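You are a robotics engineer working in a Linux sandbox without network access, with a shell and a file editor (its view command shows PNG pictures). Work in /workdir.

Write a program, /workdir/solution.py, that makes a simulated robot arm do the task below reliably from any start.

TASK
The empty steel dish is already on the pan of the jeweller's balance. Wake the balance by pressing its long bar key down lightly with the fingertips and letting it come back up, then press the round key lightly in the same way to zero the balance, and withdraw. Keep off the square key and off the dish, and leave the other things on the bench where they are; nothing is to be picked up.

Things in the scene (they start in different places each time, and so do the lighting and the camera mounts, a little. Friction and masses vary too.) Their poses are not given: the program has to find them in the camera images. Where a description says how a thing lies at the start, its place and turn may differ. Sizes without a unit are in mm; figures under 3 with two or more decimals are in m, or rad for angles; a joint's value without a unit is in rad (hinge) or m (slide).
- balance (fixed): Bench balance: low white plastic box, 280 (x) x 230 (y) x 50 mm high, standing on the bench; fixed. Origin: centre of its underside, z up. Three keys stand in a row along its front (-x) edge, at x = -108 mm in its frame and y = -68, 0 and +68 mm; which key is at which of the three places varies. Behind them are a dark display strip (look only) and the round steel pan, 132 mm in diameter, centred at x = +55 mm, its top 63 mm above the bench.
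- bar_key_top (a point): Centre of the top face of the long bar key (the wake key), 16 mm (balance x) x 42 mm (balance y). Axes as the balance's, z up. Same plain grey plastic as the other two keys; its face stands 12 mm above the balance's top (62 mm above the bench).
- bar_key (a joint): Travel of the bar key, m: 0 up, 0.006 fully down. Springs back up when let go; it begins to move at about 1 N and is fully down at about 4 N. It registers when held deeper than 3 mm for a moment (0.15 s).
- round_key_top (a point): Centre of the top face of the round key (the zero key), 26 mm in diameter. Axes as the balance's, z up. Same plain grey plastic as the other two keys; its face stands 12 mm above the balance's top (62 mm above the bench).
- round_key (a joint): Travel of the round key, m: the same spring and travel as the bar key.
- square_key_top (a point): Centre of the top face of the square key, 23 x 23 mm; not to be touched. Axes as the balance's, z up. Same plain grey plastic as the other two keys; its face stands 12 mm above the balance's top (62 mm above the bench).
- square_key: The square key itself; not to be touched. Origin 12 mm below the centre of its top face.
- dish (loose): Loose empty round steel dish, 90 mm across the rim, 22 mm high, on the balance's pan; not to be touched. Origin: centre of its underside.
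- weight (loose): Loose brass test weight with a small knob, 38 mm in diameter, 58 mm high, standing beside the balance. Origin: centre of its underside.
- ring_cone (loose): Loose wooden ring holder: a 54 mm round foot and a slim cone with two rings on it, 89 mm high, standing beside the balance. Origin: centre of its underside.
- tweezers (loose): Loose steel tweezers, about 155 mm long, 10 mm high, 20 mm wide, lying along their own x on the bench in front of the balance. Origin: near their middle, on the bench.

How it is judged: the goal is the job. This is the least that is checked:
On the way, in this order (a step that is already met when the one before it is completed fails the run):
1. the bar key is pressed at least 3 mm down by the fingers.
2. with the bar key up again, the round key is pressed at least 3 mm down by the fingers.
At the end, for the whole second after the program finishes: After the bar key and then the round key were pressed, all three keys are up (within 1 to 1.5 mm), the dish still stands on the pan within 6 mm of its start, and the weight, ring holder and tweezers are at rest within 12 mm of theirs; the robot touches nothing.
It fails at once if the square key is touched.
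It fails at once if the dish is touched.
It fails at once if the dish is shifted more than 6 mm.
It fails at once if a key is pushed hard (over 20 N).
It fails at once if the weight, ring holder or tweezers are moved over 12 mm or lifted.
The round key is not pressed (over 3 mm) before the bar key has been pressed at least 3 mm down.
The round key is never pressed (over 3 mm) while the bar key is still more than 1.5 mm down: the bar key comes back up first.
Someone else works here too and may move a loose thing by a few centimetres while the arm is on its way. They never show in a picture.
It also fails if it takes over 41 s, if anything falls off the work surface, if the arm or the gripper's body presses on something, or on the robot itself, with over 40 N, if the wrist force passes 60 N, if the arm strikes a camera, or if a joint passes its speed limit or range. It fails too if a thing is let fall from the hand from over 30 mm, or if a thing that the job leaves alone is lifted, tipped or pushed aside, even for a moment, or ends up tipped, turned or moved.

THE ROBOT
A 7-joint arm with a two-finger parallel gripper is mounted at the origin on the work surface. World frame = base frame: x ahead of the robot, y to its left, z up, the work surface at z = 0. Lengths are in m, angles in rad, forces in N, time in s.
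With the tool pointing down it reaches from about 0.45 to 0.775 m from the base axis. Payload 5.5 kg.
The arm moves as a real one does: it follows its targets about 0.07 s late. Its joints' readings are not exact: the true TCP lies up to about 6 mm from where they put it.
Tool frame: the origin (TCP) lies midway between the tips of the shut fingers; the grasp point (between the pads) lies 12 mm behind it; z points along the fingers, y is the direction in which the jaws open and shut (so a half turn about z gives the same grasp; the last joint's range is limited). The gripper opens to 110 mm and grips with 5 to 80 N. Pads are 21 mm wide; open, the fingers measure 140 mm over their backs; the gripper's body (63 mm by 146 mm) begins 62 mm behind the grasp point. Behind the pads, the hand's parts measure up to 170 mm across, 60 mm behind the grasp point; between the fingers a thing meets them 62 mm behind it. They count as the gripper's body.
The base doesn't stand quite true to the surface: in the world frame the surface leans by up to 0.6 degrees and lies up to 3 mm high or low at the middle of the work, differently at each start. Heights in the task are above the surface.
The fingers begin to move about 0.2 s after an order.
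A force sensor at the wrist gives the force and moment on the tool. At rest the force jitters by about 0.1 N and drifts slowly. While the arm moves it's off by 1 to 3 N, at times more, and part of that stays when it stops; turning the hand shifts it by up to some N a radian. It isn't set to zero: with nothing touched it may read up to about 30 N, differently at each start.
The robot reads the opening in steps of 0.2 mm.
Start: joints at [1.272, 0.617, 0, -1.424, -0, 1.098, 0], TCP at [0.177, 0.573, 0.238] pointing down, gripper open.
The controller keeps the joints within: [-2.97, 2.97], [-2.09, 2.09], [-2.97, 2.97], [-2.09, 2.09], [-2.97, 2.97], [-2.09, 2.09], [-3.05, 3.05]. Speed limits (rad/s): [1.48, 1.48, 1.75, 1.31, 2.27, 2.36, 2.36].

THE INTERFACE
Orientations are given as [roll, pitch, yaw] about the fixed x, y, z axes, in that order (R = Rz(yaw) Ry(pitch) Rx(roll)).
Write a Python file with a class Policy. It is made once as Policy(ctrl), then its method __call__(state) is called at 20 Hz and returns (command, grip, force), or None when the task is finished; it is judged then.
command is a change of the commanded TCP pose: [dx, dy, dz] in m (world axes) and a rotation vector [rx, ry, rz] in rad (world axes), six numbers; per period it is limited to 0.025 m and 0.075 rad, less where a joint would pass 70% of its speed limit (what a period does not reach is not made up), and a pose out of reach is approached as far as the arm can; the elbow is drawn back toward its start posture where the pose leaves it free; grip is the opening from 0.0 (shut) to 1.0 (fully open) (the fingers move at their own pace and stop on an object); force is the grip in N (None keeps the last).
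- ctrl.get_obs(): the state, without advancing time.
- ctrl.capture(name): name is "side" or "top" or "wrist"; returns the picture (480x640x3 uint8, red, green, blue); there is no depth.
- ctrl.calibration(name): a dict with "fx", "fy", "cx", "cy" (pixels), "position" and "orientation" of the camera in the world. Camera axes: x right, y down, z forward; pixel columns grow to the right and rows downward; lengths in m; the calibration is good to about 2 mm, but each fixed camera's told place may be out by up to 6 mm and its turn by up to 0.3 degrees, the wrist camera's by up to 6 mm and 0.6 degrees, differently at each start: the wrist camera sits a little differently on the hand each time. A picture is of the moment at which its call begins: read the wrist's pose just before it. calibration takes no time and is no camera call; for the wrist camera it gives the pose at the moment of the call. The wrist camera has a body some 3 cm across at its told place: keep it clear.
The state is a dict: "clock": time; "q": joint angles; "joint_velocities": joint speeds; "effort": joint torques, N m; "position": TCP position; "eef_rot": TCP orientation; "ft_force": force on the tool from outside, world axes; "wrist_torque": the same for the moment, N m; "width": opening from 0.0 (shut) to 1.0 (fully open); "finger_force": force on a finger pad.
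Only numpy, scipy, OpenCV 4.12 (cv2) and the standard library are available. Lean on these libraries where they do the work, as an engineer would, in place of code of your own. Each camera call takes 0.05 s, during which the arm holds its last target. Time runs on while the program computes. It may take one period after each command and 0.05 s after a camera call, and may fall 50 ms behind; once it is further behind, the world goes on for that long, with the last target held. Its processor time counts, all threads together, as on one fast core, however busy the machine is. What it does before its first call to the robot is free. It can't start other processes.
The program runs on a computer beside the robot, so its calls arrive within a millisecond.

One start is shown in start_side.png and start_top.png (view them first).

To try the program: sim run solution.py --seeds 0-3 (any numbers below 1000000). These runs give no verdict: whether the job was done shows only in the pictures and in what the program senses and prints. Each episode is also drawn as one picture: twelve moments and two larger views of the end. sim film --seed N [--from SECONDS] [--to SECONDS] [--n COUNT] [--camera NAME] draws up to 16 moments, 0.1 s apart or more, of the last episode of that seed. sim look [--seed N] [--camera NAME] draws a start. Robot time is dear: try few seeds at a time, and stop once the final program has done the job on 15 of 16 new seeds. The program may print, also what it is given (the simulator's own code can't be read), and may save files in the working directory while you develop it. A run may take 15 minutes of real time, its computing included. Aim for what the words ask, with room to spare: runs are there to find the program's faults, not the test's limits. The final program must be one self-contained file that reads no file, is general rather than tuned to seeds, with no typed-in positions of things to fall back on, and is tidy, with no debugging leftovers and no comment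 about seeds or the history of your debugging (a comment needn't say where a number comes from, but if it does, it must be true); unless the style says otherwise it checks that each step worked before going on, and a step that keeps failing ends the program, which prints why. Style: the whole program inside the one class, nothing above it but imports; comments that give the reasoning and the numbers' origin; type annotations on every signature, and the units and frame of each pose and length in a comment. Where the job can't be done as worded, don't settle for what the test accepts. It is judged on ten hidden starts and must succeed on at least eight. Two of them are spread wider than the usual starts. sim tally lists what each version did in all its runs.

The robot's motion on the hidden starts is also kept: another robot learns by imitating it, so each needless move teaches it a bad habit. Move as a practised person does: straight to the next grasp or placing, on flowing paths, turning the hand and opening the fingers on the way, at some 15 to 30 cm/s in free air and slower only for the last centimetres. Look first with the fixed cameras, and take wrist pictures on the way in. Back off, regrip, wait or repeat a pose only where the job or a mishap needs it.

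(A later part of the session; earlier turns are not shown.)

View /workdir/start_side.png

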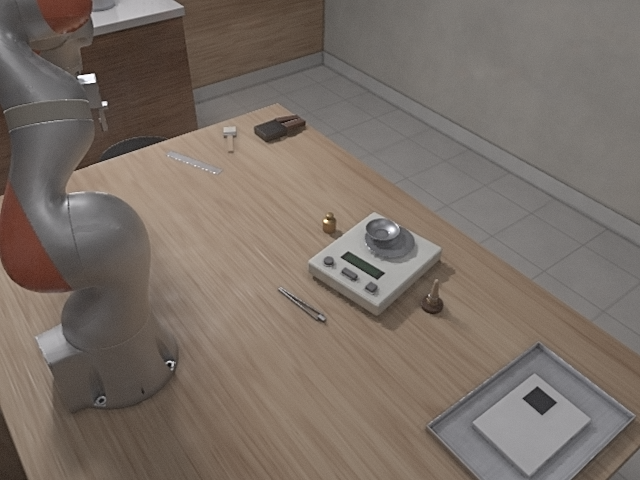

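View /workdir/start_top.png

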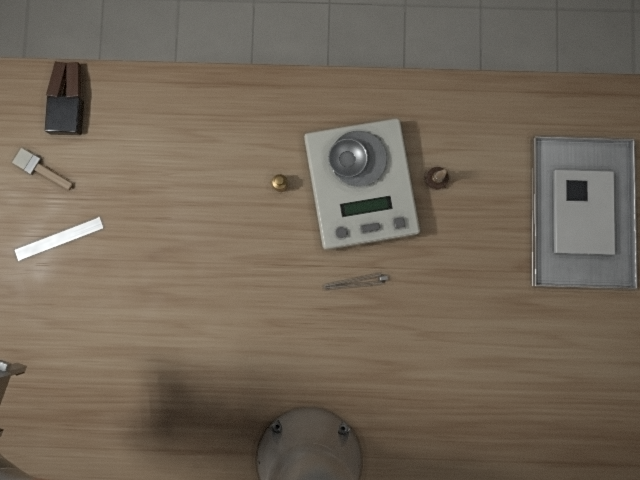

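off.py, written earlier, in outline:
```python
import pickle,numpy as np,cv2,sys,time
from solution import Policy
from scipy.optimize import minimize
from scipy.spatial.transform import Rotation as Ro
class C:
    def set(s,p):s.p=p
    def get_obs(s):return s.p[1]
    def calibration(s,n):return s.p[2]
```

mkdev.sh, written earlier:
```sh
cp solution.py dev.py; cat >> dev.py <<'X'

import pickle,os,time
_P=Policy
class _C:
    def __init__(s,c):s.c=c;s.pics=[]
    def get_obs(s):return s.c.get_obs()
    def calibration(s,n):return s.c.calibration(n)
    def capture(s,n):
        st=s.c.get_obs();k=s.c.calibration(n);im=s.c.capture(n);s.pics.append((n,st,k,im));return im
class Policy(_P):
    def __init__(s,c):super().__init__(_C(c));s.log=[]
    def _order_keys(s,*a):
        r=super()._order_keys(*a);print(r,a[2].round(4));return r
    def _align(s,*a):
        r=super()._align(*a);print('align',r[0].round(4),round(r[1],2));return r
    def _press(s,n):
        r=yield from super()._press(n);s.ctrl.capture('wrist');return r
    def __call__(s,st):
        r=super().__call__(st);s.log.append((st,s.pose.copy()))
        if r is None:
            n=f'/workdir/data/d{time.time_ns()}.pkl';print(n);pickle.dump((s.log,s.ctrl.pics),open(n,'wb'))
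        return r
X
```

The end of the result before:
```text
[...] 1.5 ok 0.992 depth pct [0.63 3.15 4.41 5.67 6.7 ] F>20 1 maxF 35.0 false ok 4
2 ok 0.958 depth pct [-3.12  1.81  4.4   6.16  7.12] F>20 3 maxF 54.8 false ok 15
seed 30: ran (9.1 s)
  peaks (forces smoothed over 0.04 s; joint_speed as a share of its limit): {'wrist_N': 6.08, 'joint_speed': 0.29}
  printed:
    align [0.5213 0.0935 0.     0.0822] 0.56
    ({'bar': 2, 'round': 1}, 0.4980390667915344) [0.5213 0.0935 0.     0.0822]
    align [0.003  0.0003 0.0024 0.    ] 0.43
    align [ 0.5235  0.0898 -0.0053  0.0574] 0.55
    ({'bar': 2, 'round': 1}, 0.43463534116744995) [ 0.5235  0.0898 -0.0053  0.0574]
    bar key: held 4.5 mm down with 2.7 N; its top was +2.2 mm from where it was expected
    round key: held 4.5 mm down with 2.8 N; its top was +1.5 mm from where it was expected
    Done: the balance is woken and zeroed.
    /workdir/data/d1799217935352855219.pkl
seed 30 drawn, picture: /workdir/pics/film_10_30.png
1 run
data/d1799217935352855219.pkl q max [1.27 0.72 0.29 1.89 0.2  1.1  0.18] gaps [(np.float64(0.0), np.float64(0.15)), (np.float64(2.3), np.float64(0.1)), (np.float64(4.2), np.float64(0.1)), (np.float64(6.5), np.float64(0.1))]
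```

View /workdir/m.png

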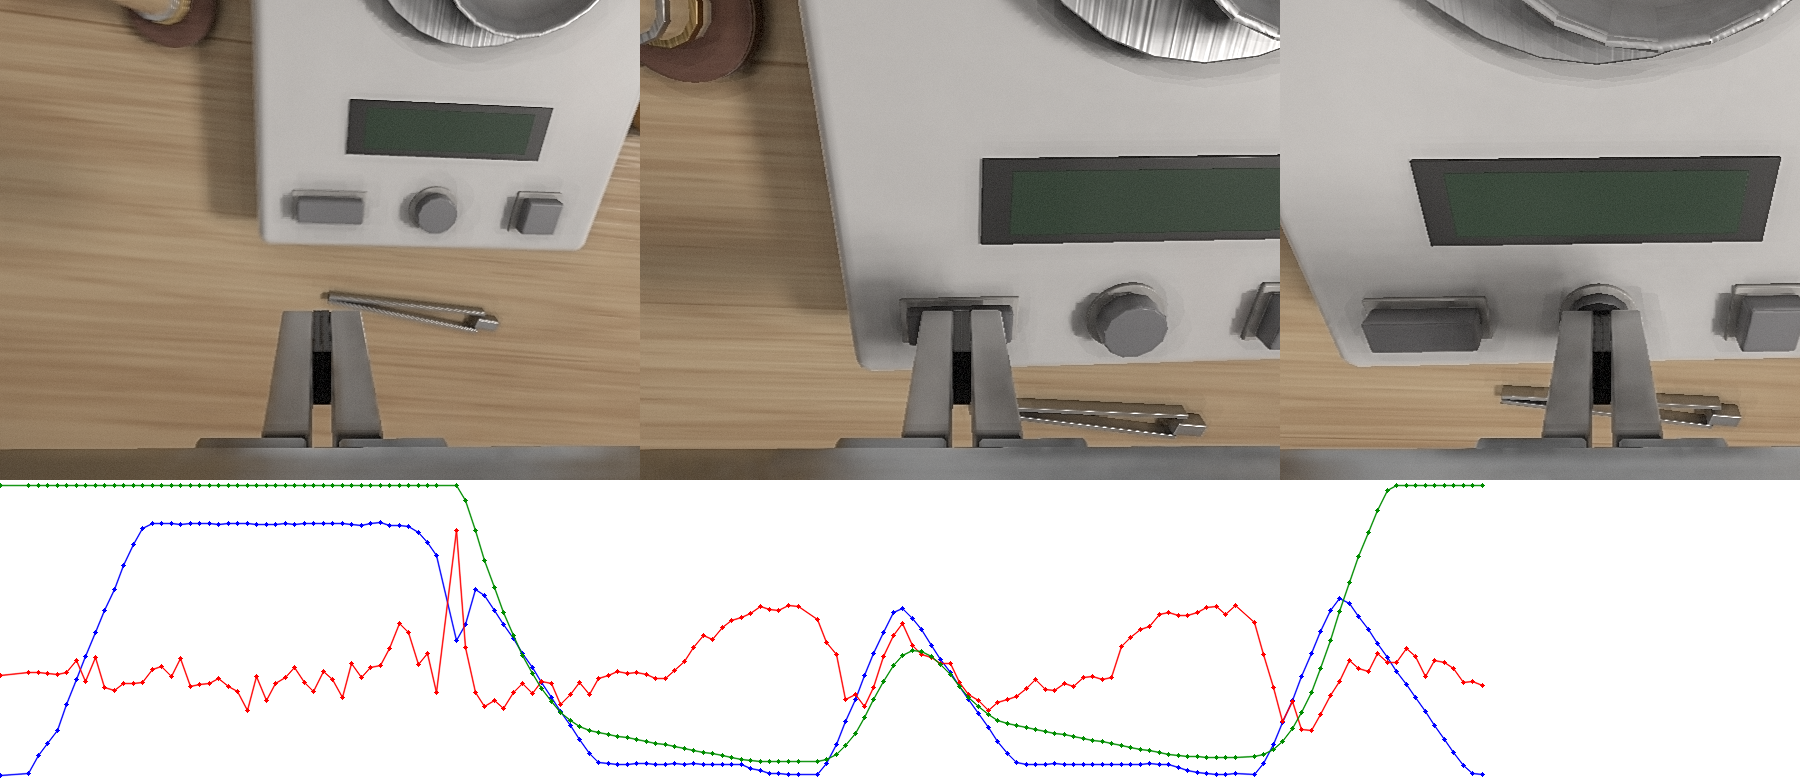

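```bash
cd /workdir; cp solution.py dev.py; cat >> dev.py <<'E'
_P=Policy
class Policy(_P):
    n=0
    def _find_balance(s):
        r=super()._find_balance();s.places={'bar':s.places['round'],'round':s.places['bar']};return r
    def _work_key(s,name):
        if name=='round':s.balance[2]+=.009;s.n=1
        yield from super()._work_key(name)
    def _read_keys(s):
        if s.n==1:s.n=2;s.balance[2]-=.009;print('forced unclear');return False
        return super()._read_keys()
E
sim run dev.py --seeds 26; cat solution.py; awk 'length>100' solution.py
```

```text
seed 26: ran (17.15 s)
  peaks (forces smoothed over 0.04 s; joint_speed as a share of its limit): {'wrist_N': 18.45, 'joint_speed': 0.4}
  printed:
    bar key: met something solid
    bar key: held 4.4 mm down with 2.9 N; its top was -0.1 mm from where it was expected
    round key: not felt where it was seen
    forced unclear
    round key: held 4.4 mm down with 2.8 N; its top was +1.2 mm from where it was expected
    Done: the balance is woken and zeroed.
seed 26 drawn, picture: /workdir/pics/film_11_26.png
1 run
import itertools
from typing import Any, Generator, Optional

import cv2
import numpy as np
from scipy.interpolate import BPoly
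from scipy.optimize import minimize
from scipy.spatial.transform import Rotation


class Policy:
    """Wakes the balance with its bar key, zeroes it with its round key, and withdraws.

    The top camera finds the balance and the bar key. One wrist picture on the way down places
    the keys against the fingertips and tells round from square. Each key is then pressed with
    the shut fingertips to the middle of its working range, found by feel.

    Lengths are in m, angles in rad, forces in N and times in s. A "pose" is [x, y, z, yaw] in the
    world frame: of the TCP (pointing down), or of the balance's origin. A "camera" is a tuple
    (intrinsics 3x3 in px, rotation 3x3, position), the last two in the frame named where it is
    used. "Edges" are straight pieces of an outline, an array [piece, end, xyz].
    """

    Command = tuple[np.ndarray, float, float]
    Camera = tuple[np.ndarray, np.ndarray, np.ndarray]

    # The balance, in its own frame (m), from the task's description.
    BOX_HALF = (0.140, 0.115)
    BOX_TOP = 0.050
    PAN_X, PAN_RADIUS = 0.055, 0.066
    KEY_PLACES = np.array([[-0.108, y, 0.062] for y in (-0.068, 0.0, 0.068)])
    KEY_RADIUS = 0.013
    # The display strip, in the balance's frame (m), measured in wrist pictures.
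    DISPLAY_CENTRE, DISPLAY_HALF = (-0.056, 0.0, 0.051), (0.016, 0.060)

    # A key's spring as the wrist sensor reads it, close to the described 1 N up and 4 N down.
    KEY_PRELOAD, KEY_RATE = 1.0, 430.0  # N, N/m
    REGISTER_DEPTH = 0.003  # m
    # Halfway between registering (3 mm) and the end stop (6 mm). The stop has to be avoided: it
    # measured about 45 N/mm, so half a millimetre into it already passes the 20 N allowed.
    PRESS_DEPTH = 0.0045  # m below the key's top at rest
    HOLD_TIME = 0.25  # s at that depth; a key needs 0.15 s
    HARD_FORCE = 6.0  # N; more than the spring can give, so something solid has been met

    PERIOD = 0.05  # s
    CRUISE, CREEP = 0.28, 0.012  # m/s in free air, and for the last millimetres onto a key
    ACCELERATION = 0.5  # m/s^2
    # A key's height as seen can be 3 mm out; the rest is room to read the force sensor's offset.
    CREEP_GAP = 0.008  # m above a key's expected top
    LOOK_HEIGHT = 0.17  # m, world z of the TCP: from here the wrist camera sees all three keys
    # At key height the elbow meets its limit when the wrist joint, HAND_LENGTH behind the TCP,
    # comes within about 0.41 m of the base axis.
    LEAST_RADIUS, HAND_LENGTH = 0.435, 0.284  # m
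    GRIP_FORCE = 20.0  # N, keeps the shut fingers together as one tip
    TRIES = 3

    def __init__(self, ctrl: Any) -> None:
        self.ctrl = ctrl
        self.state: dict[str, Any] = {}
        self.pose = np.zeros(4)  # commanded TCP pose
        self.velocity = np.zeros(3)  # commanded TCP velocity, world frame, m/s
        self.balance = np.zeros(4)  # the balance's pose
        self.places: dict[str, int] = {}  # key name -> row of KEY_PLACES
        self.mount_error = np.zeros(3)  # wrist camera's true less its told place, tool frame, m

        # The display's outline in the balance's frame: its sharpest and darkest feature.
        signs = np.array([[1, 1, 0], [-1, 1, 0], [-1, -1, 0], [1, -1, 0], [1, 1, 0]])
        self.display = self._edges(self.DISPLAY_CENTRE + signs * [*self.DISPLAY_HALF, 0.0])
        # The keys are on the side that faces the robot, so half a turn of yaws covers every case.
        self.sketches = [(yaw, self._sketch(yaw)) for yaw in np.radians(np.arange(-90, 91, 4))]
        self.job = self._run()

    def __call__(self, state: dict[str, Any]) -> Optional[Command]:
        self.state = state
        try:
            return next(self.job, None)
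        except RuntimeError as reason:
            print(f"Stopped: {reason}")
            return None

    # ------------------------------------------------------------------ the job

    def _run(self) -> Generator[Command, None, None]:
        self.pose = np.r_[self.state["position"], self.state["eef_rot"][2]]
        if not any(self._find_balance() for _ in range(self.TRIES)):
            raise RuntimeError("the top camera does not show the balance")
        self._check_mount()

        # One swing, level at first and then straight down, with the wrist picture on the way.
        goal = self._over_key("bar")
        corner = self._at_height(goal, self.pose[2] - 0.01)
        for pose in self._plan([corner, corner, goal], self.CREEP):
            if self.state["position"][2] < self.LOOK_HEIGHT:
                break
            yield self._command(pose)
        yield from self._look_at_keys()
        if self.state["width"] > 0.05:
            raise RuntimeError("the fingers did not shut")

        yield from self._work_key("bar")
        yield from self._work_key("round")

        # Straight up: the round key springs back, and the hand ends well above everything.
        yield from self._move([self._at_height(self.pose, self.LOOK_HEIGHT)], 0.0)
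        yield from self._settle()
        print("Done: the balance is woken and zeroed.")

    def _work_key(self, name: str) -> Generator[Command, None, None]:
        """Goes to a key and presses it. Returns with it still down: the next move lets it up."""
        for _ in range(self.TRIES):
            goal = self._over_key(name)
            if self.pose[2] < goal[2]:
                # From the last key, in an arch that passes some 30 mm over any key between.
                height = goal[2] + 0.035
                controls = [self._at_height(self.pose, height), self._at_height(goal, height)]
            else:
                # From the picture: the descent goes on, bent onto the corrected place.
                third = (self.pose[2] - goal[2]) / 3.0
                ahead = self.velocity / max(np.linalg.norm(self.velocity), 1e-6)
                above = self._at_height(goal, goal[2] + 2.0 * third)
                controls = [self.pose + np.r_[third * ahead, 0.0], above]
            yield from self._move([*controls, goal], self.CREEP)
            if (yield from self._press(name)):
                return
            yield from self._move([self._at_height(self.pose, self.LOOK_HEIGHT)], 0.0)
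            yield from self._settle()
            yield from self._look_at_keys()
        raise RuntimeError(f"the {name} key did not give as a key should in {self.TRIES} tries")

    def _look_at_keys(self) -> Generator[Command, None, None]:
        """Reads the keys from where the hand is; failing that, from higher over the row."""
        for attempt in range(self.TRIES):
            if attempt:
                middle = self._to_world(self.KEY_PLACES[1], self.balance)
                view = np.r_[middle[:2], self.LOOK_HEIGHT + 0.02 * (attempt - 1), self.pose[3]]
                yield from self._move([self.pose + np.r_[0.15 * self.velocity, 0.0], view], 0.0)
                yield from self._settle()
            if self._read_keys():
                return
        raise RuntimeError("the wrist camera cannot tell the keys apart")

    def _press(self, name: str) -> Generator[Command, None, bool]:
        """Creeps onto the key below and holds it at PRESS_DEPTH. True if it felt like a key."""
        expected = self._over_key(name)[2] - self.CREEP_GAP  # world z of the key's top, m
        step = self.CREEP * self.PERIOD
        # The arm lags its target, and its braking shows in the force for about three periods.
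        for _ in range(3):
            yield self._command(self._at_height(self.pose, self.pose[2] - step))

        samples: list[tuple[float, float, float]] = []  # time, world z of the TCP, upward force
        held = 0
        while held * self.PERIOD < self.HOLD_TIME:
            height, force = self.state["position"][2], self.state["ft_force"][2]
            samples.append((self.state["clock"], height, force))
            if force - samples[0][2] > self.HARD_FORCE:
                print(f"{name} key: met something solid")
                yield self._command(self._at_height(self.pose, height + self.PRESS_DEPTH))
                return False
            top, offset = self._fit_contact(np.array(samples), expected)
            # The housing is 12 mm below the keys' tops; give up well short of it.
            if top < expected - 0.006 or len(samples) * self.PERIOD > 4.0:
                print(f"{name} key: not felt where it was seen")
                return False
            target = top - self.PRESS_DEPTH
            held = held + 1 if abs(height - target) < 0.0005 else 0
            # Easing into the target keeps the last millimetre slow.
            change = np.clip(0.5 * (target - self.pose[2]), -step, step)
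            yield self._command(self._at_height(self.pose, self.pose[2] + change))

        load = np.mean([sample[2] for sample in samples[-held:]]) - offset
        print(f"{name} key: held {1e3 * (top - height):.1f} mm down with {load:.1f} N; "
              f"its top was {1e3 * (top - expected):+.1f} mm from where it was expected")
        self.balance[2] += top - expected
        return bool(load > self.KEY_PRELOAD + self.REGISTER_DEPTH * self.KEY_RATE)

    def _fit_contact(self, samples: np.ndarray, expected: float) -> tuple[float, float]:
        """Returns the world z of the key's top (m) and the force sensor's offset (N).

        The sensor wanders too much for a threshold on a 1 N touch, so the whole spring curve (a
        step, then a ramp) is fitted by generalised least squares. The noise figures are rounded
        from readings taken while creeping in free air. `samples` has rows of time, world z of the
        TCP and upward force; `expected`, the top's world z as seen, is trusted to about 2 mm.
        """
        time, height, force = samples.T
        tops = expected + np.arange(-0.008, self.CREEP_GAP, 0.0001)
        depth = tops[None, :] - height[:, None]
        spring = self.KEY_PRELOAD * np.clip(depth / 0.0003, 0, 1) + self.KEY_RATE * depth.clip(0)
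        wander = 0.25**2 * np.exp(-np.abs(time[:, None] - time[None, :]) / 0.15)
        weight = np.linalg.inv(wander + 0.12**2 * np.eye(len(time)))
        residual = force[:, None] - spring
        offsets = weight.sum(axis=0) @ residual / weight.sum()
        residual -= offsets
        cost = (residual * (weight @ residual)).sum(axis=0) + ((tops - expected) / 0.002) ** 2
        best = cost.argmin()
        return float(tops[best]), float(offsets[best])

    # ------------------------------------------------------------------ motion

    def _over_key(self, name: str) -> np.ndarray:
        """TCP pose at which the creep onto a key starts.

        The jaws lie along the row, so the shut tips (21 x 30 mm) lie along the bar, and the wrist
        camera is over the display, about 110 mm above the dish's rim at its lowest.
        """
        top = self._to_world(self.KEY_PLACES[self.places[name]], self.balance)
        turn = (self.balance[3] - self.pose[3]) % (2.0 * np.pi) - np.pi
        return np.r_[top[:2], top[2] + self.CREEP_GAP, self.pose[3] + turn]

    @staticmethod
    def _at_height(pose: np.ndarray, height: float) -> np.ndarray:
        """The same TCP pose at another world z (m)."""
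        return np.array([pose[0], pose[1], height, pose[3]])

    def _plan(self, controls: list[np.ndarray], end_speed: float) -> np.ndarray:
        """TCP poses, one a period, along the Bezier curve from the commanded pose by `controls`.

        The curve is drawn in polar coordinates about the base: a straight line from the start
        could cut inside the arm's least reach. `end_speed` is in m/s.
        """
        x, y, z, yaw = np.array([self.pose, *controls]).T
        polar = np.c_[np.hypot(x, y), np.arctan2(y, x), z, yaw]
        radius, bearing, z, yaw = BPoly(polar[:, None], [0, 1])(np.linspace(0, 1, 400)).T
        path = np.c_[radius * np.cos(bearing), radius * np.sin(bearing), z, yaw]

        pieces = np.linalg.norm(np.diff(path[:, :3], axis=0), axis=1)
        done = np.r_[0.0, pieces.cumsum()]
        rising = np.sqrt(self.velocity @ self.velocity + 2.0 * self.ACCELERATION * done)
        # Braking is gentler than starting, so that it hardly shows in the force sensor.
        braking = np.sqrt(end_speed**2 + 1.2 * self.ACCELERATION * (done[-1] - done))
        speed = np.minimum(np.minimum(rising, braking), self.CRUISE)
        times = np.r_[0.0, np.cumsum(2.0 * pieces / (speed[1:] + speed[:-1] + 1e-9))]
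        ticks = np.linspace(0.0, times[-1], max(1, round(times[-1] / self.PERIOD)) + 1)[1:]
        return np.column_stack([np.interp(ticks, times, column) for column in path.T])

    def _move(self, controls: list[np.ndarray], end_speed: float) -> Generator[Command, None, None]:
        """Follows a planned curve and checks that the arm came along."""
        for pose in self._plan(controls, end_speed):
            yield self._command(pose)
        # At the low end speed the arm's lag accounts for 3 mm at most.
        if np.linalg.norm(self.state["position"] - self.pose[:3]) > 0.008:
            raise RuntimeError("the arm did not reach the place it was sent to")

    def _settle(self) -> Generator[Command, None, None]:
        """Lets the arm catch up with its target."""
        for _ in range(3):
            yield self._command(self.pose)

    def _command(self, pose: np.ndarray) -> Command:
        """The order that takes the commanded TCP pose to `pose`, with the fingers shut."""
        shift = pose[:3] - self.pose[:3]
        turn = self._attitude(pose) * self._attitude(self.pose).inv()
        self.pose, self.velocity = pose, shift / self.PERIOD
        return np.r_[shift, turn.as_rotvec()], 0.0, self.GRIP_FORCE

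    def _attitude(self, pose: np.ndarray) -> Rotation:
        """The tool's orientation in the world at a TCP pose.

        It points straight down, except close to the base: there the wrist stays out at
        LEAST_RADIUS and the fingers lean in, so that the elbow keeps off its limit.
        """
        radius = np.hypot(pose[0], pose[1])
        lean = np.clip((self.LEAST_RADIUS - radius) / self.HAND_LENGTH, 0.0, 0.25)
        axis = np.array([-pose[1], pose[0], 0.0]) / radius
        return Rotation.from_rotvec(lean * axis) * Rotation.from_euler("xz", [np.pi, pose[3]])

    # ------------------------------------------------------------------ seeing

    def _find_balance(self) -> bool:
        """Sets the balance's pose and a first order of the keys from the top camera."""
        camera = self._camera("top")
        # White plastic stands out best from the wooden bench in the blue channel.
        blue = self.ctrl.capture("top")[..., 2].astype(np.float32)
        centre, half = np.array([0.65, 0.0, self.BOX_TOP, 0.0]), (0.40, 0.65)  # covers the reach
        bench = self._rectify(cv2.GaussianBlur(blue, (0, 0), 0.8), camera, centre, half, 0.004)
        matches = []
        for yaw, sketch in self.sketches:
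            _, score, _, cell = cv2.minMaxLoc(cv2.matchTemplate(bench, sketch, cv2.TM_CCOEFF_NORMED))
            xy = centre[:2] - half + 0.004 * (np.array(cell) + sketch.shape[0] // 2)
            matches.append((score, *xy, 0.0, yaw))
        score, *pose = max(matches)
        if score < 0.5:
            return False
        span = (0.006, 0.006, 0.0, 0.05)
        self.balance, _ = self._align(blue, camera, self.display, np.array(pose), span)

        # A key is only some 12 px wide here: enough to steer for the bar, not to press by.
        self.places, _ = self._order_keys(blue, camera, self.balance)
        return True

    def _check_mount(self) -> None:
        """Measures the wrist camera's mounting error on the open fingers' pads."""
        intrinsics, rotation, position = self._camera("wrist")
        state = self.ctrl.get_obs()
        red = self.ctrl.capture("wrist")[..., 0].astype(np.float32)  # dark pads on reddish wood
        to_tool = Rotation.from_euler("xyz", state["eef_rot"]).as_matrix().T
        camera = intrinsics, to_tool @ rotation, to_tool @ (position - state["position"])
        # The three edges of each finger that stand against the bench, tool frame, m. The 21 mm
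        # width and 110 mm opening are given; the other two lengths are read off wrist pictures.
        y = 0.055 * state["width"]
        corners = np.array([[-0.0105, y + 0.0115, 0.0], [-0.0105, y, 0.0],
                            [0.0105, y, 0.0], [0.0105, y, -0.026]])
        edges = self._edges(corners)
        edges = np.concatenate([edges, edges * [1.0, -1.0, 1.0]])
        shift, support = self._align(red, camera, edges, np.zeros(4), (0.009, 0.009, 0.009, 0.0))
        if support > 0.2:
            self.mount_error = -shift[:3]
        else:
            print("The pads are not clear in the wrist picture; using the told camera place.")

    def _read_keys(self) -> bool:
        """Corrects the balance's pose and the keys' order from a wrist picture, if it is clear.

        Measured from the hand, the pose is free of the top camera's and the joints' errors.
        """
        intrinsics, rotation, position = self._camera("wrist")
        hand = Rotation.from_euler("xyz", self.ctrl.get_obs()["eef_rot"])
        camera = intrinsics, rotation, position + hand.apply(self.mount_error)
        blue = self.ctrl.capture("wrist")[..., 2].astype(np.float32)
        span = (0.020, 0.020, 0.010, 0.03)  # the stated errors of the top camera, arm and bench
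        pose, support = self._align(blue, camera, self.display, self.balance, span)
        places, margin = self._order_keys(blue, camera, pose)
        if support < 0.2 or margin < 0.2:
            print(f"Unclear wrist picture (outline {support:.2f}, key shapes {margin:.2f})")
            return False
        self.balance, self.places = pose, places
        return True

    def _order_keys(self, image: np.ndarray, camera: Camera,
                    balance: np.ndarray) -> tuple[dict[str, int], float]:
        """The likeliest order of the keys, and its lead over the next likeliest (ideally 1)."""
        x, y = np.abs(np.meshgrid(np.linspace(-18, 18, 73), np.linspace(-28, 28, 113)))  # mm
        length, squareness = [], []
        for place in self.KEY_PLACES:
            centre = np.r_[self._to_world(place, balance), balance[3]]
            patch = self._rectify(image, camera, centre, (0.018, 0.028), 0.0005)
            patch = cv2.GaussianBlur(patch, (0, 0), 1.5)
            # Only the bar is grey 15 to 20 mm to both sides of its centre; a shadow falls to one.
            white, grey = np.percentile(patch, 90), np.median(patch[(x < 5) & (y < 5)])
            ends = patch[(x < 5) & (y > 15) & (y < 20)].reshape(2, -1).mean(axis=1)
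            length.append(np.clip((white - ends.max()) / max(white - grey, 1.0), 0.0, 1.0))
            # Edges along the balance's axes give cos(4 angle) = 1; round a circle it averages 0.
            size, angle = cv2.cartToPolar(cv2.Sobel(patch, -1, 1, 0), cv2.Sobel(patch, -1, 0, 1))
            squareness.append(np.average(np.cos(4.0 * angle), weights=size**2 + 1e-6))
        *_, second, best = sorted((length[bar] - squareness[disc], bar, disc)
                                  for bar, disc in itertools.permutations(range(3), 2))
        return {"bar": best[1], "round": best[2]}, float(best[0] - second[0])

    def _align(self, image: np.ndarray, camera: Camera, edges: np.ndarray, guess: np.ndarray,
               span: tuple[float, float, float, float]) -> tuple[np.ndarray, float]:
        """The pose near `guess` at which `edges` best lie on the picture's, and their support.

        `guess`, the result and `span` (the search to either side; 0 holds that value) are poses
        in the camera's parent frame. A grid on a blurred picture finds the right edges, and a
        simplex search on a sharp one places them to a fraction of a pixel.
        """
        axes = [np.linspace(-r, r, n if r else 1) for r, n in zip(span, (15, 15, 7, 3))]
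        poses = guess + np.stack(np.meshgrid(*axes), axis=-1).reshape(-1, 4)
        start = poses[self._support(self._gradient(image, 2.5), camera, edges, poses).argmax()]
        sharp = self._gradient(image, 1.0)
        steps = np.diag(span)[np.nonzero(span)] / 5.0
        fit = minimize(lambda v: -self._support(sharp, camera, edges, start + [v @ steps])[0],
                       np.zeros(len(steps)), method="Nelder-Mead",
                       options={"initial_simplex": np.eye(len(steps) + 1, len(steps), -1),
                                "xatol": 0.02, "maxfev": 250})
        return start + fit.x @ steps, -float(fit.fun)

    def _support(self, gradient: np.ndarray, camera: Camera, edges: np.ndarray,
                 poses: np.ndarray) -> np.ndarray:
        """For each pose of an outline, the contrast across its edges in the picture.

        The square root lets many fair edges outvote one very strong one.
        """
        intrinsics, rotation, position = camera
        along = np.linspace(0.15, 0.85, 5)[:, None, None]
        points = edges[:, 0] + along * (edges[:, 1] - edges[:, 0])
        turns = Rotation.from_euler("z", poses[:, 3]).as_matrix()
        world = points.reshape(-1, 3) @ turns.transpose(0, 2, 1) + poses[:, None, :3]
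        rays = (world - position) @ (rotation @ intrinsics.T)
        pixels = (rays[..., :2] / rays[..., 2:]).astype(np.float32)
        found = cv2.remap(gradient, pixels, None, cv2.INTER_LINEAR)
        found = found.reshape(len(poses), *points.shape[:2], 2).mean(axis=1)
        pixels = pixels.reshape(len(poses), *points.shape[:2], 2)
        run = pixels[:, -1] - pixels[:, 0]
        across = found[..., 0] * run[..., 1] - found[..., 1] * run[..., 0]
        return np.sqrt(np.abs(across) / np.linalg.norm(run, axis=-1)).mean(axis=1)

    @staticmethod
    def _gradient(image: np.ndarray, blur: float) -> np.ndarray:
        """Gradient [row, column, xy] per px, as a share of the picture's mean brightness."""
        smooth = cv2.GaussianBlur(image / (image.mean() + 1.0), (0, 0), blur)
        return cv2.merge([cv2.Sobel(smooth, cv2.CV_32F, dx, 1 - dx, scale=1 / 8) for dx in (1, 0)])

    def _camera(self, name: str) -> Camera:
        """A camera as told, in the world frame."""
        told = self.ctrl.calibration(name)
        intrinsics = np.array([[told["fx"], 0, told["cx"]], [0, told["fy"], told["cy"]], [0, 0, 1]])
        rotation = Rotation.from_euler("xyz", told["orientation"]).as_matrix()
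        return intrinsics, rotation, np.asarray(told["position"])

    @staticmethod
    def _rectify(image: np.ndarray, camera: Camera, centre: np.ndarray,
                 half: tuple[float, float], cell: float) -> np.ndarray:
        """The level plane about the pose `centre` seen from above, x along the columns.

        `half` is half its extent in x and y and `cell` the side of one pixel, both in m.
        """
        intrinsics, rotation, position = camera
        axes = Rotation.from_euler("z", centre[3]).as_matrix()[:, :2]
        plane = np.c_[cell * axes, centre[:3] - axes @ half - position]
        size = [round(2.0 * side / cell) + 1 for side in half]
        return cv2.warpPerspective(image, intrinsics @ rotation.T @ plane, size,
                                   flags=cv2.INTER_LINEAR | cv2.WARP_INVERSE_MAP,
                                   borderMode=cv2.BORDER_REPLICATE)

    # ------------------------------------------------------------------ the balance's shape

    def _sketch(self, yaw: float) -> np.ndarray:
        """The balance from above in 4 mm cells, in rough shades of the top camera's blue."""
        world_x, world_y = np.meshgrid(*[np.linspace(-0.16, 0.16, 161)] * 2)
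        x = world_x * np.cos(yaw) + world_y * np.sin(yaw)
        y = world_y * np.cos(yaw) - world_x * np.sin(yaw)
        shade = np.full(x.shape, 0.55, np.float32)
        shade[(abs(x) < self.BOX_HALF[0]) & (abs(y) < self.BOX_HALF[1])] = 1.0
        shade[np.hypot(x - self.PAN_X, y) < self.PAN_RADIUS] = 0.75
        shade[(abs(x - self.DISPLAY_CENTRE[0]) < self.DISPLAY_HALF[0])
              & (abs(y) < self.DISPLAY_HALF[1])] = 0.2
        for key_x, key_y, _ in self.KEY_PLACES:
            shade[np.hypot(x - key_x, y - key_y) < self.KEY_RADIUS] = 0.65
        return cv2.GaussianBlur(shade, (0, 0), 1.0)[::2, ::2].copy()

    @staticmethod
    def _edges(corners: np.ndarray) -> np.ndarray:
        """The edges from each of `corners` (m) to the next, in their frame."""
        return np.stack([corners[:-1], corners[1:]], axis=1)

    @staticmethod
    def _to_world(point: np.ndarray, pose: np.ndarray) -> np.ndarray:
        """A point (m) in the frame at `pose`, in the world frame."""
        return Rotation.from_euler("z", pose[3]).apply(point) + pose[:3]
            _, score, _, cell = cv2.minMaxLoc(cv2.matchTemplate(bench, sketch, cv2.TM_CCOEFF_NORMED))
```

```bash
cd /workdir; sh mkdev.sh; cat >> dev.py <<'E'
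_Q=Policy
class Policy(_Q):
    def _find_balance(s):
        r=super()._find_balance();s.places={'bar':s.places['round'],'round':s.places['bar']};return r
    def _press(s,n):
        yield from super()._press(n);raise RuntimeError('end')
E
sim run dev.py --seeds 26; python3 - <<'E'
import pickle,glob,numpy as np,cv2
np.set_printoptions(precision=2,suppress=True)
log,pics=pickle.load(open(sorted(glob.glob('data/d*.pkl'))[-1],'rb'))
for s,p in log[38:]:print(round(s['clock'],2),p[:3]*1e3,s['position']*1e3,s['ft_force']-log[0][0]['ft_force'])
cv2.imwrite('m.png',cv2.resize(np.hstack([p[3][...,::-1] for p in pics[2:]]),None,fx=1.5,fy=1.5))
E
```

View /workdir/m.png

```text
seed 26: ran (5.25 s)
  peaks (forces smoothed over 0.04 s; joint_speed as a share of its limit): {'wrist_N': 18.45, 'joint_speed': 0.4}
  printed:
    align [ 0.5813  0.2559  0.     -0.1327] 0.52
    ({'bar': 2, 'round': 0}, 0.322456955909729) [ 0.5813  0.2559  0.     -0.1327]
    align [ 0.004   0.0017 -0.0018  0.    ] 0.43
    align [ 0.5851  0.2488 -0.0152 -0.1661] 0.46
    ({'bar': 2, 'round': 0}, 0.5169920921325684) [ 0.5851  0.2488 -0.0152 -0.1661]
    bar key: met something solid
    Stopped: end
    /workdir/data/d1799217978482010716.pkl
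seed 26 drawn, picture: /workdir/pics/film_12_26.png
1 run
2.0 [458.93 229.87 193.37] [451.75 254.96 207.85] [1.05 0.71 1.1 ]
2.05 [461.24 220.75 183.66] [455.45 242.97 201.97] [-0.16 -0.45  1.47]
2.1 [462.81 214.14 172.82] [458.62 231.91 194.35] [-0.34 -1.6   2.68]
2.15 [463.8  209.76 161.63] [461.07 222.51 185.11] [ 0.31 -2.42  1.58]
2.2 [464.4  206.99 150.66] [462.73 215.49 174.55] [ 0.66 -1.84  0.31]
2.25 [466.76 210.13 139.9 ] [463.8  210.58 163.49] [ 0.65 -2.11  0.34]
2.35 [470.57 220.4  132.55] [464.57 207.12 149.25] [-2.04 -3.49  4.61]
2.4 [474.32 232.71 126.97] [466.84 210.41 141.82] [-1.21 -5.83 -0.53]
2.45 [477.59 245.24 122.24] [470.1  218.74 134.17] [ 0.65 -3.44 -2.67]
2.5 [480.31 257.26 117.93] [473.68 230.37 128.05] [-0.09  0.15 -2.13]
2.55 [482.55 268.61 113.76] [477.06 242.93 123.07] [ 0.04  1.51 -1.34]
2.6 [484.36 279.22 109.58] [479.9  255.15 118.64] [ 0.74  0.26 -0.49]
2.65 [485.81 289.01 105.29] [482.2  266.69 114.4 ] [1.03 0.46 0.29]
2.7 [486.94 297.94 100.85] [484.1  277.47 110.22] [1.44 1.13 0.83]
2.75 [487.81 305.93  96.22] [485.59 287.37 105.92] [0.2  1.24 0.47]
2.8 [488.46 312.92  91.38] [486.76 296.45 101.5 ] [-0.06  1.11 -0.26]
2.85 [488.94 318.85  86.39] [487.68 304.64  96.89] [ 0.39  0.91 -0.77]
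2.9 [489.27 323.67  81.3 ] [488.33 311.82  92.12] [-0.36  1.57 -0.54]
2.95 [489.49 327.37  76.26] [488.84 317.86  87.15] [-0.08  1.25 -0.21]
3.0 [489.64 330.02  71.44] [489.18 322.87  82.1 ] [-0.55  1.06 -0.34]
3.05 [489.72 331.76  67.03] [489.4  326.76  77.06] [-0.65  0.81 -0.32]
3.1 [489.77 332.8   63.17] [489.56 329.57  72.24] [ 0.09  1.3  -0.52]
3.15 [489.79 333.35  59.97] [489.67 331.47  67.8 ] [-0.81  1.03 -1.08]
3.2 [489.8  333.59  57.5 ] [489.67 332.65  63.84] [-0.44  0.93 -1.57]
3.25 [489.81 333.66  55.77] [489.68 333.27  60.5 ] [-0.5   0.67 -0.66]
3.3 [489.81 333.67  54.79] [489.72 333.52  57.91] [ 0.28  0.26 -1.6 ]
3.35 [489.81 333.67  54.19] [489.7  333.61  56.05] [-0.2   0.24  0.2 ]
3.4 [489.81 333.67  53.59] [489.73 333.63  54.93] [-0.49 -0.17  0.68]
3.45 [489.81 333.67  52.99] [489.73 333.63  54.22] [-1.3  -0.86  1.46]
3.5 [489.81 333.67  52.39] [489.72 333.64  53.64] [-1.51 -0.99  1.79]
3.55 [489.81 333.67  51.79] [489.7  333.63  53.05] [-1.45 -0.59  2.16]
3.6 [489.81 333.67  51.19] [489.7  333.65  52.49] [-1.75 -0.65  2.27]
3.65 [489.81 333.67  50.59] [489.7  333.63  51.88] [-1.84 -0.51  2.51]
3.7 [489.81 333.67  49.99] [489.71 333.61  51.27] [-2.27 -0.57  2.57]
3.75 [489.81 333.67  49.39] [489.69 333.64  50.7 ] [-2.46 -0.8   2.82]
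3.8 [489.81 333.67  48.79] [489.69 333.64  50.11] [-2.21 -1.    3.73]
3.85 [489.81 333.67  54.11] [489.69 333.62  49.61] [-5.79 -3.56 18.68]
3.9 [489.81 333.67  54.11] [489.65 333.6   50.01] [-2.72 -0.6   5.16]
```

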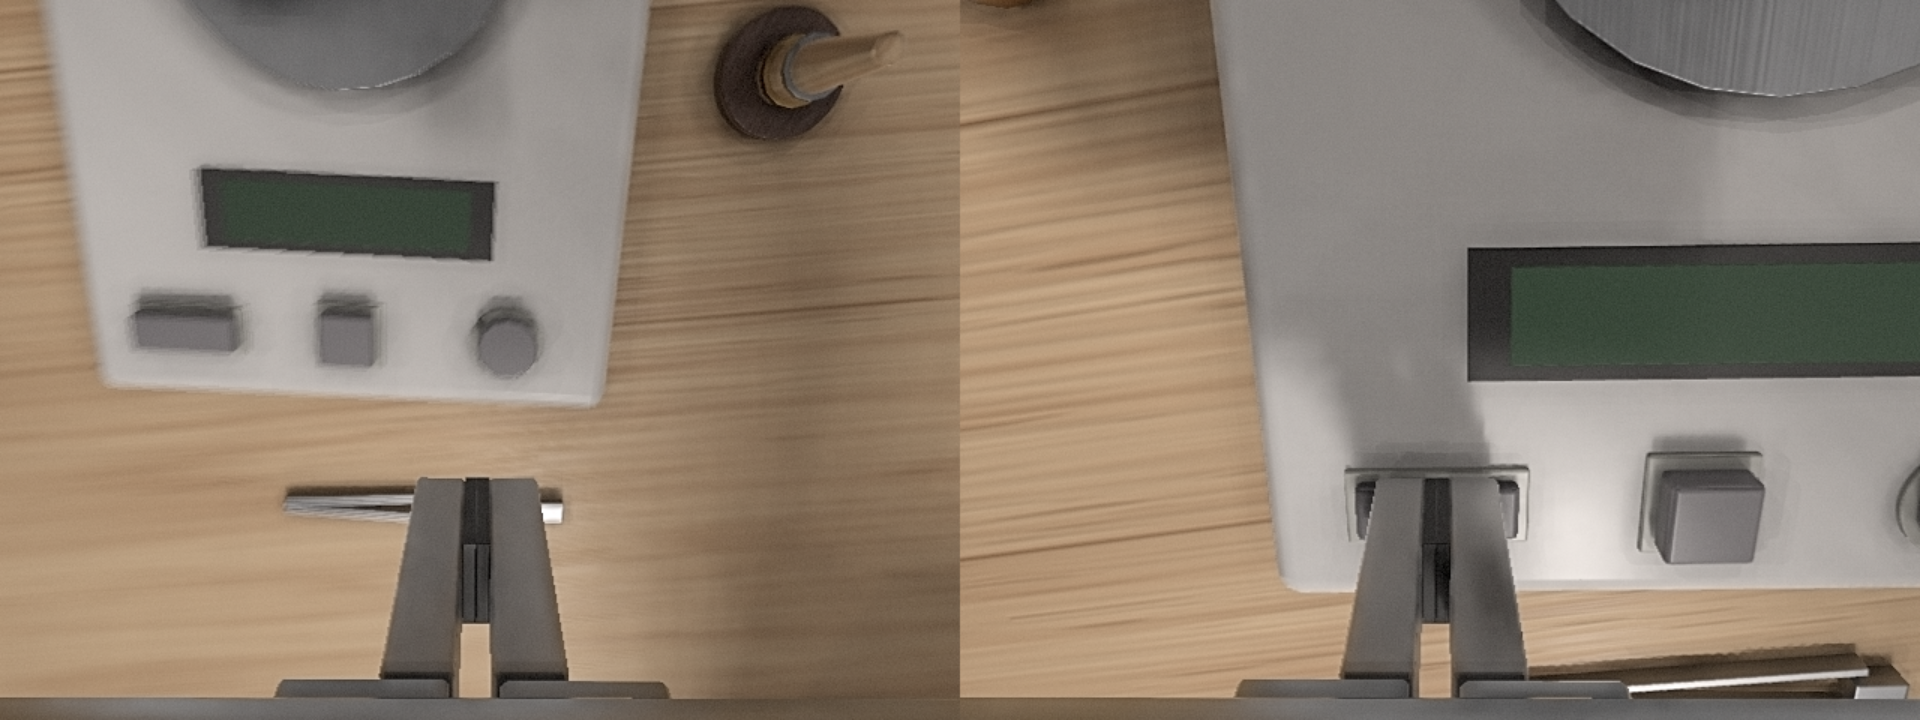

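```bash
cd /workdir; cat > blur.py <<'E'
from off import *
import glob
c=C();P=Policy(c);crops=[]
G=Policy._gradient
for f in sorted(glob.glob('data/p*.pkl'))+sorted(glob.glob('data/d*.pkl')):
    log,pics=pickle.load(open(f,'rb'));P._gradient=G
    c.set(pics[0]);P._find_balance();c.set(pics[1]);P._check_mount();b0=P.balance.copy()
    t=np.array([s['clock'] for s,_ in log]);z=np.array([s['position'][2] for s,_ in log]);fz=np.array([s['ft_force'][2] for s,_ in log]);pp=np.array([s['position'] for s,_ in log])
    if '/p' in f: top=z.min()+.0067;use=pics[2:4]
    elif len(pics)==4: top=.056;use=pics[2:3]
    else: top=z[np.searchsorted(t,pics[3][1]['clock']-.001)]+.0045;use=pics[2:3]
    for p in use:
        i=np.searchsorted(t,p[1]['clock']-.001);v=(pp[i]-pp[i-1])/(t[i]-t[i-1])
        c.set(p);K,R,pos=P._camera('wrist');cam=K,R,pos+Ro.from_euler('xyz',p[1]['eef_rot']).apply(P.mount_error);res=[]
        for sg in(1,2,3,4):
            P._gradient=lambda im,b:G(im,max(b,sg))
            b,s=P._align(p[3][...,2].astype('f4'),cam,P.display,b0,(.02,.02,.01,.03));res.append((top-b[2]-.062)*1e3)
        print(f[5:7],f[-9:-4],v,np.array(res),round(s,2))
        row=[]
        for sy in(1,-1):
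            r=K@R.T@(P._to_world(np.array([-.04,.06*sy,.051]),b)-cam[2]);u,w=(r[:2]/r[2]).astype(int);row.append(cv2.resize(p[3][w-12:w+12,u-12:u+12,::-1],None,fx=7,fy=7,interpolation=0))
        crops.append(np.vstack(row))
cv2.imwrite('m.png',np.hstack(crops))
E
python3 blur.py
```

View /workdir/m.png

```text
p2 ta/p2 [-0.03 -0.26 -0.1 ] [-0.37 -0.44 -0.5  -0.67] 0.31
p2 ta/p2 [-0.02 -0.1  -0.19] [-0.8  -1.09 -1.25 -1.52] 0.31
p3 ta/p3 [ 0.05 -0.25 -0.11] [-0.59 -0.59 -1.19 -1.33] 0.3
p3 ta/p3 [ 0.01 -0.07 -0.2 ] [ 0.14  0.04  0.26 -0.16] 0.29
p4 ta/p4 [ 0.03 -0.25 -0.12] [1.17 1.21 1.06 0.95] 0.31
p4 ta/p4 [-0.   -0.06 -0.2 ] [1.13 1.01 0.87 0.71] 0.31
d1 44937 [-0.   -0.1  -0.22] [0.81 0.9  0.88 0.75] 0.31
d1 03579 [ 0.   -0.13 -0.21] [2.68 1.96 1.89 1.92] 0.3
d1 13188 [ 0.05 -0.08 -0.23] [3.25 3.18 2.83 2.42] 0.28
d1 32305 [-0.02 -0.14 -0.2 ] [2.69 2.34 2.16 1.55] 0.31
d1 55219 [-0.   -0.1  -0.22] [2.24 1.81 1.64 1.56] 0.3
d1 10716 [ 0.02 -0.1  -0.22] [9.21 7.28 5.97 5.68] 0.29
```

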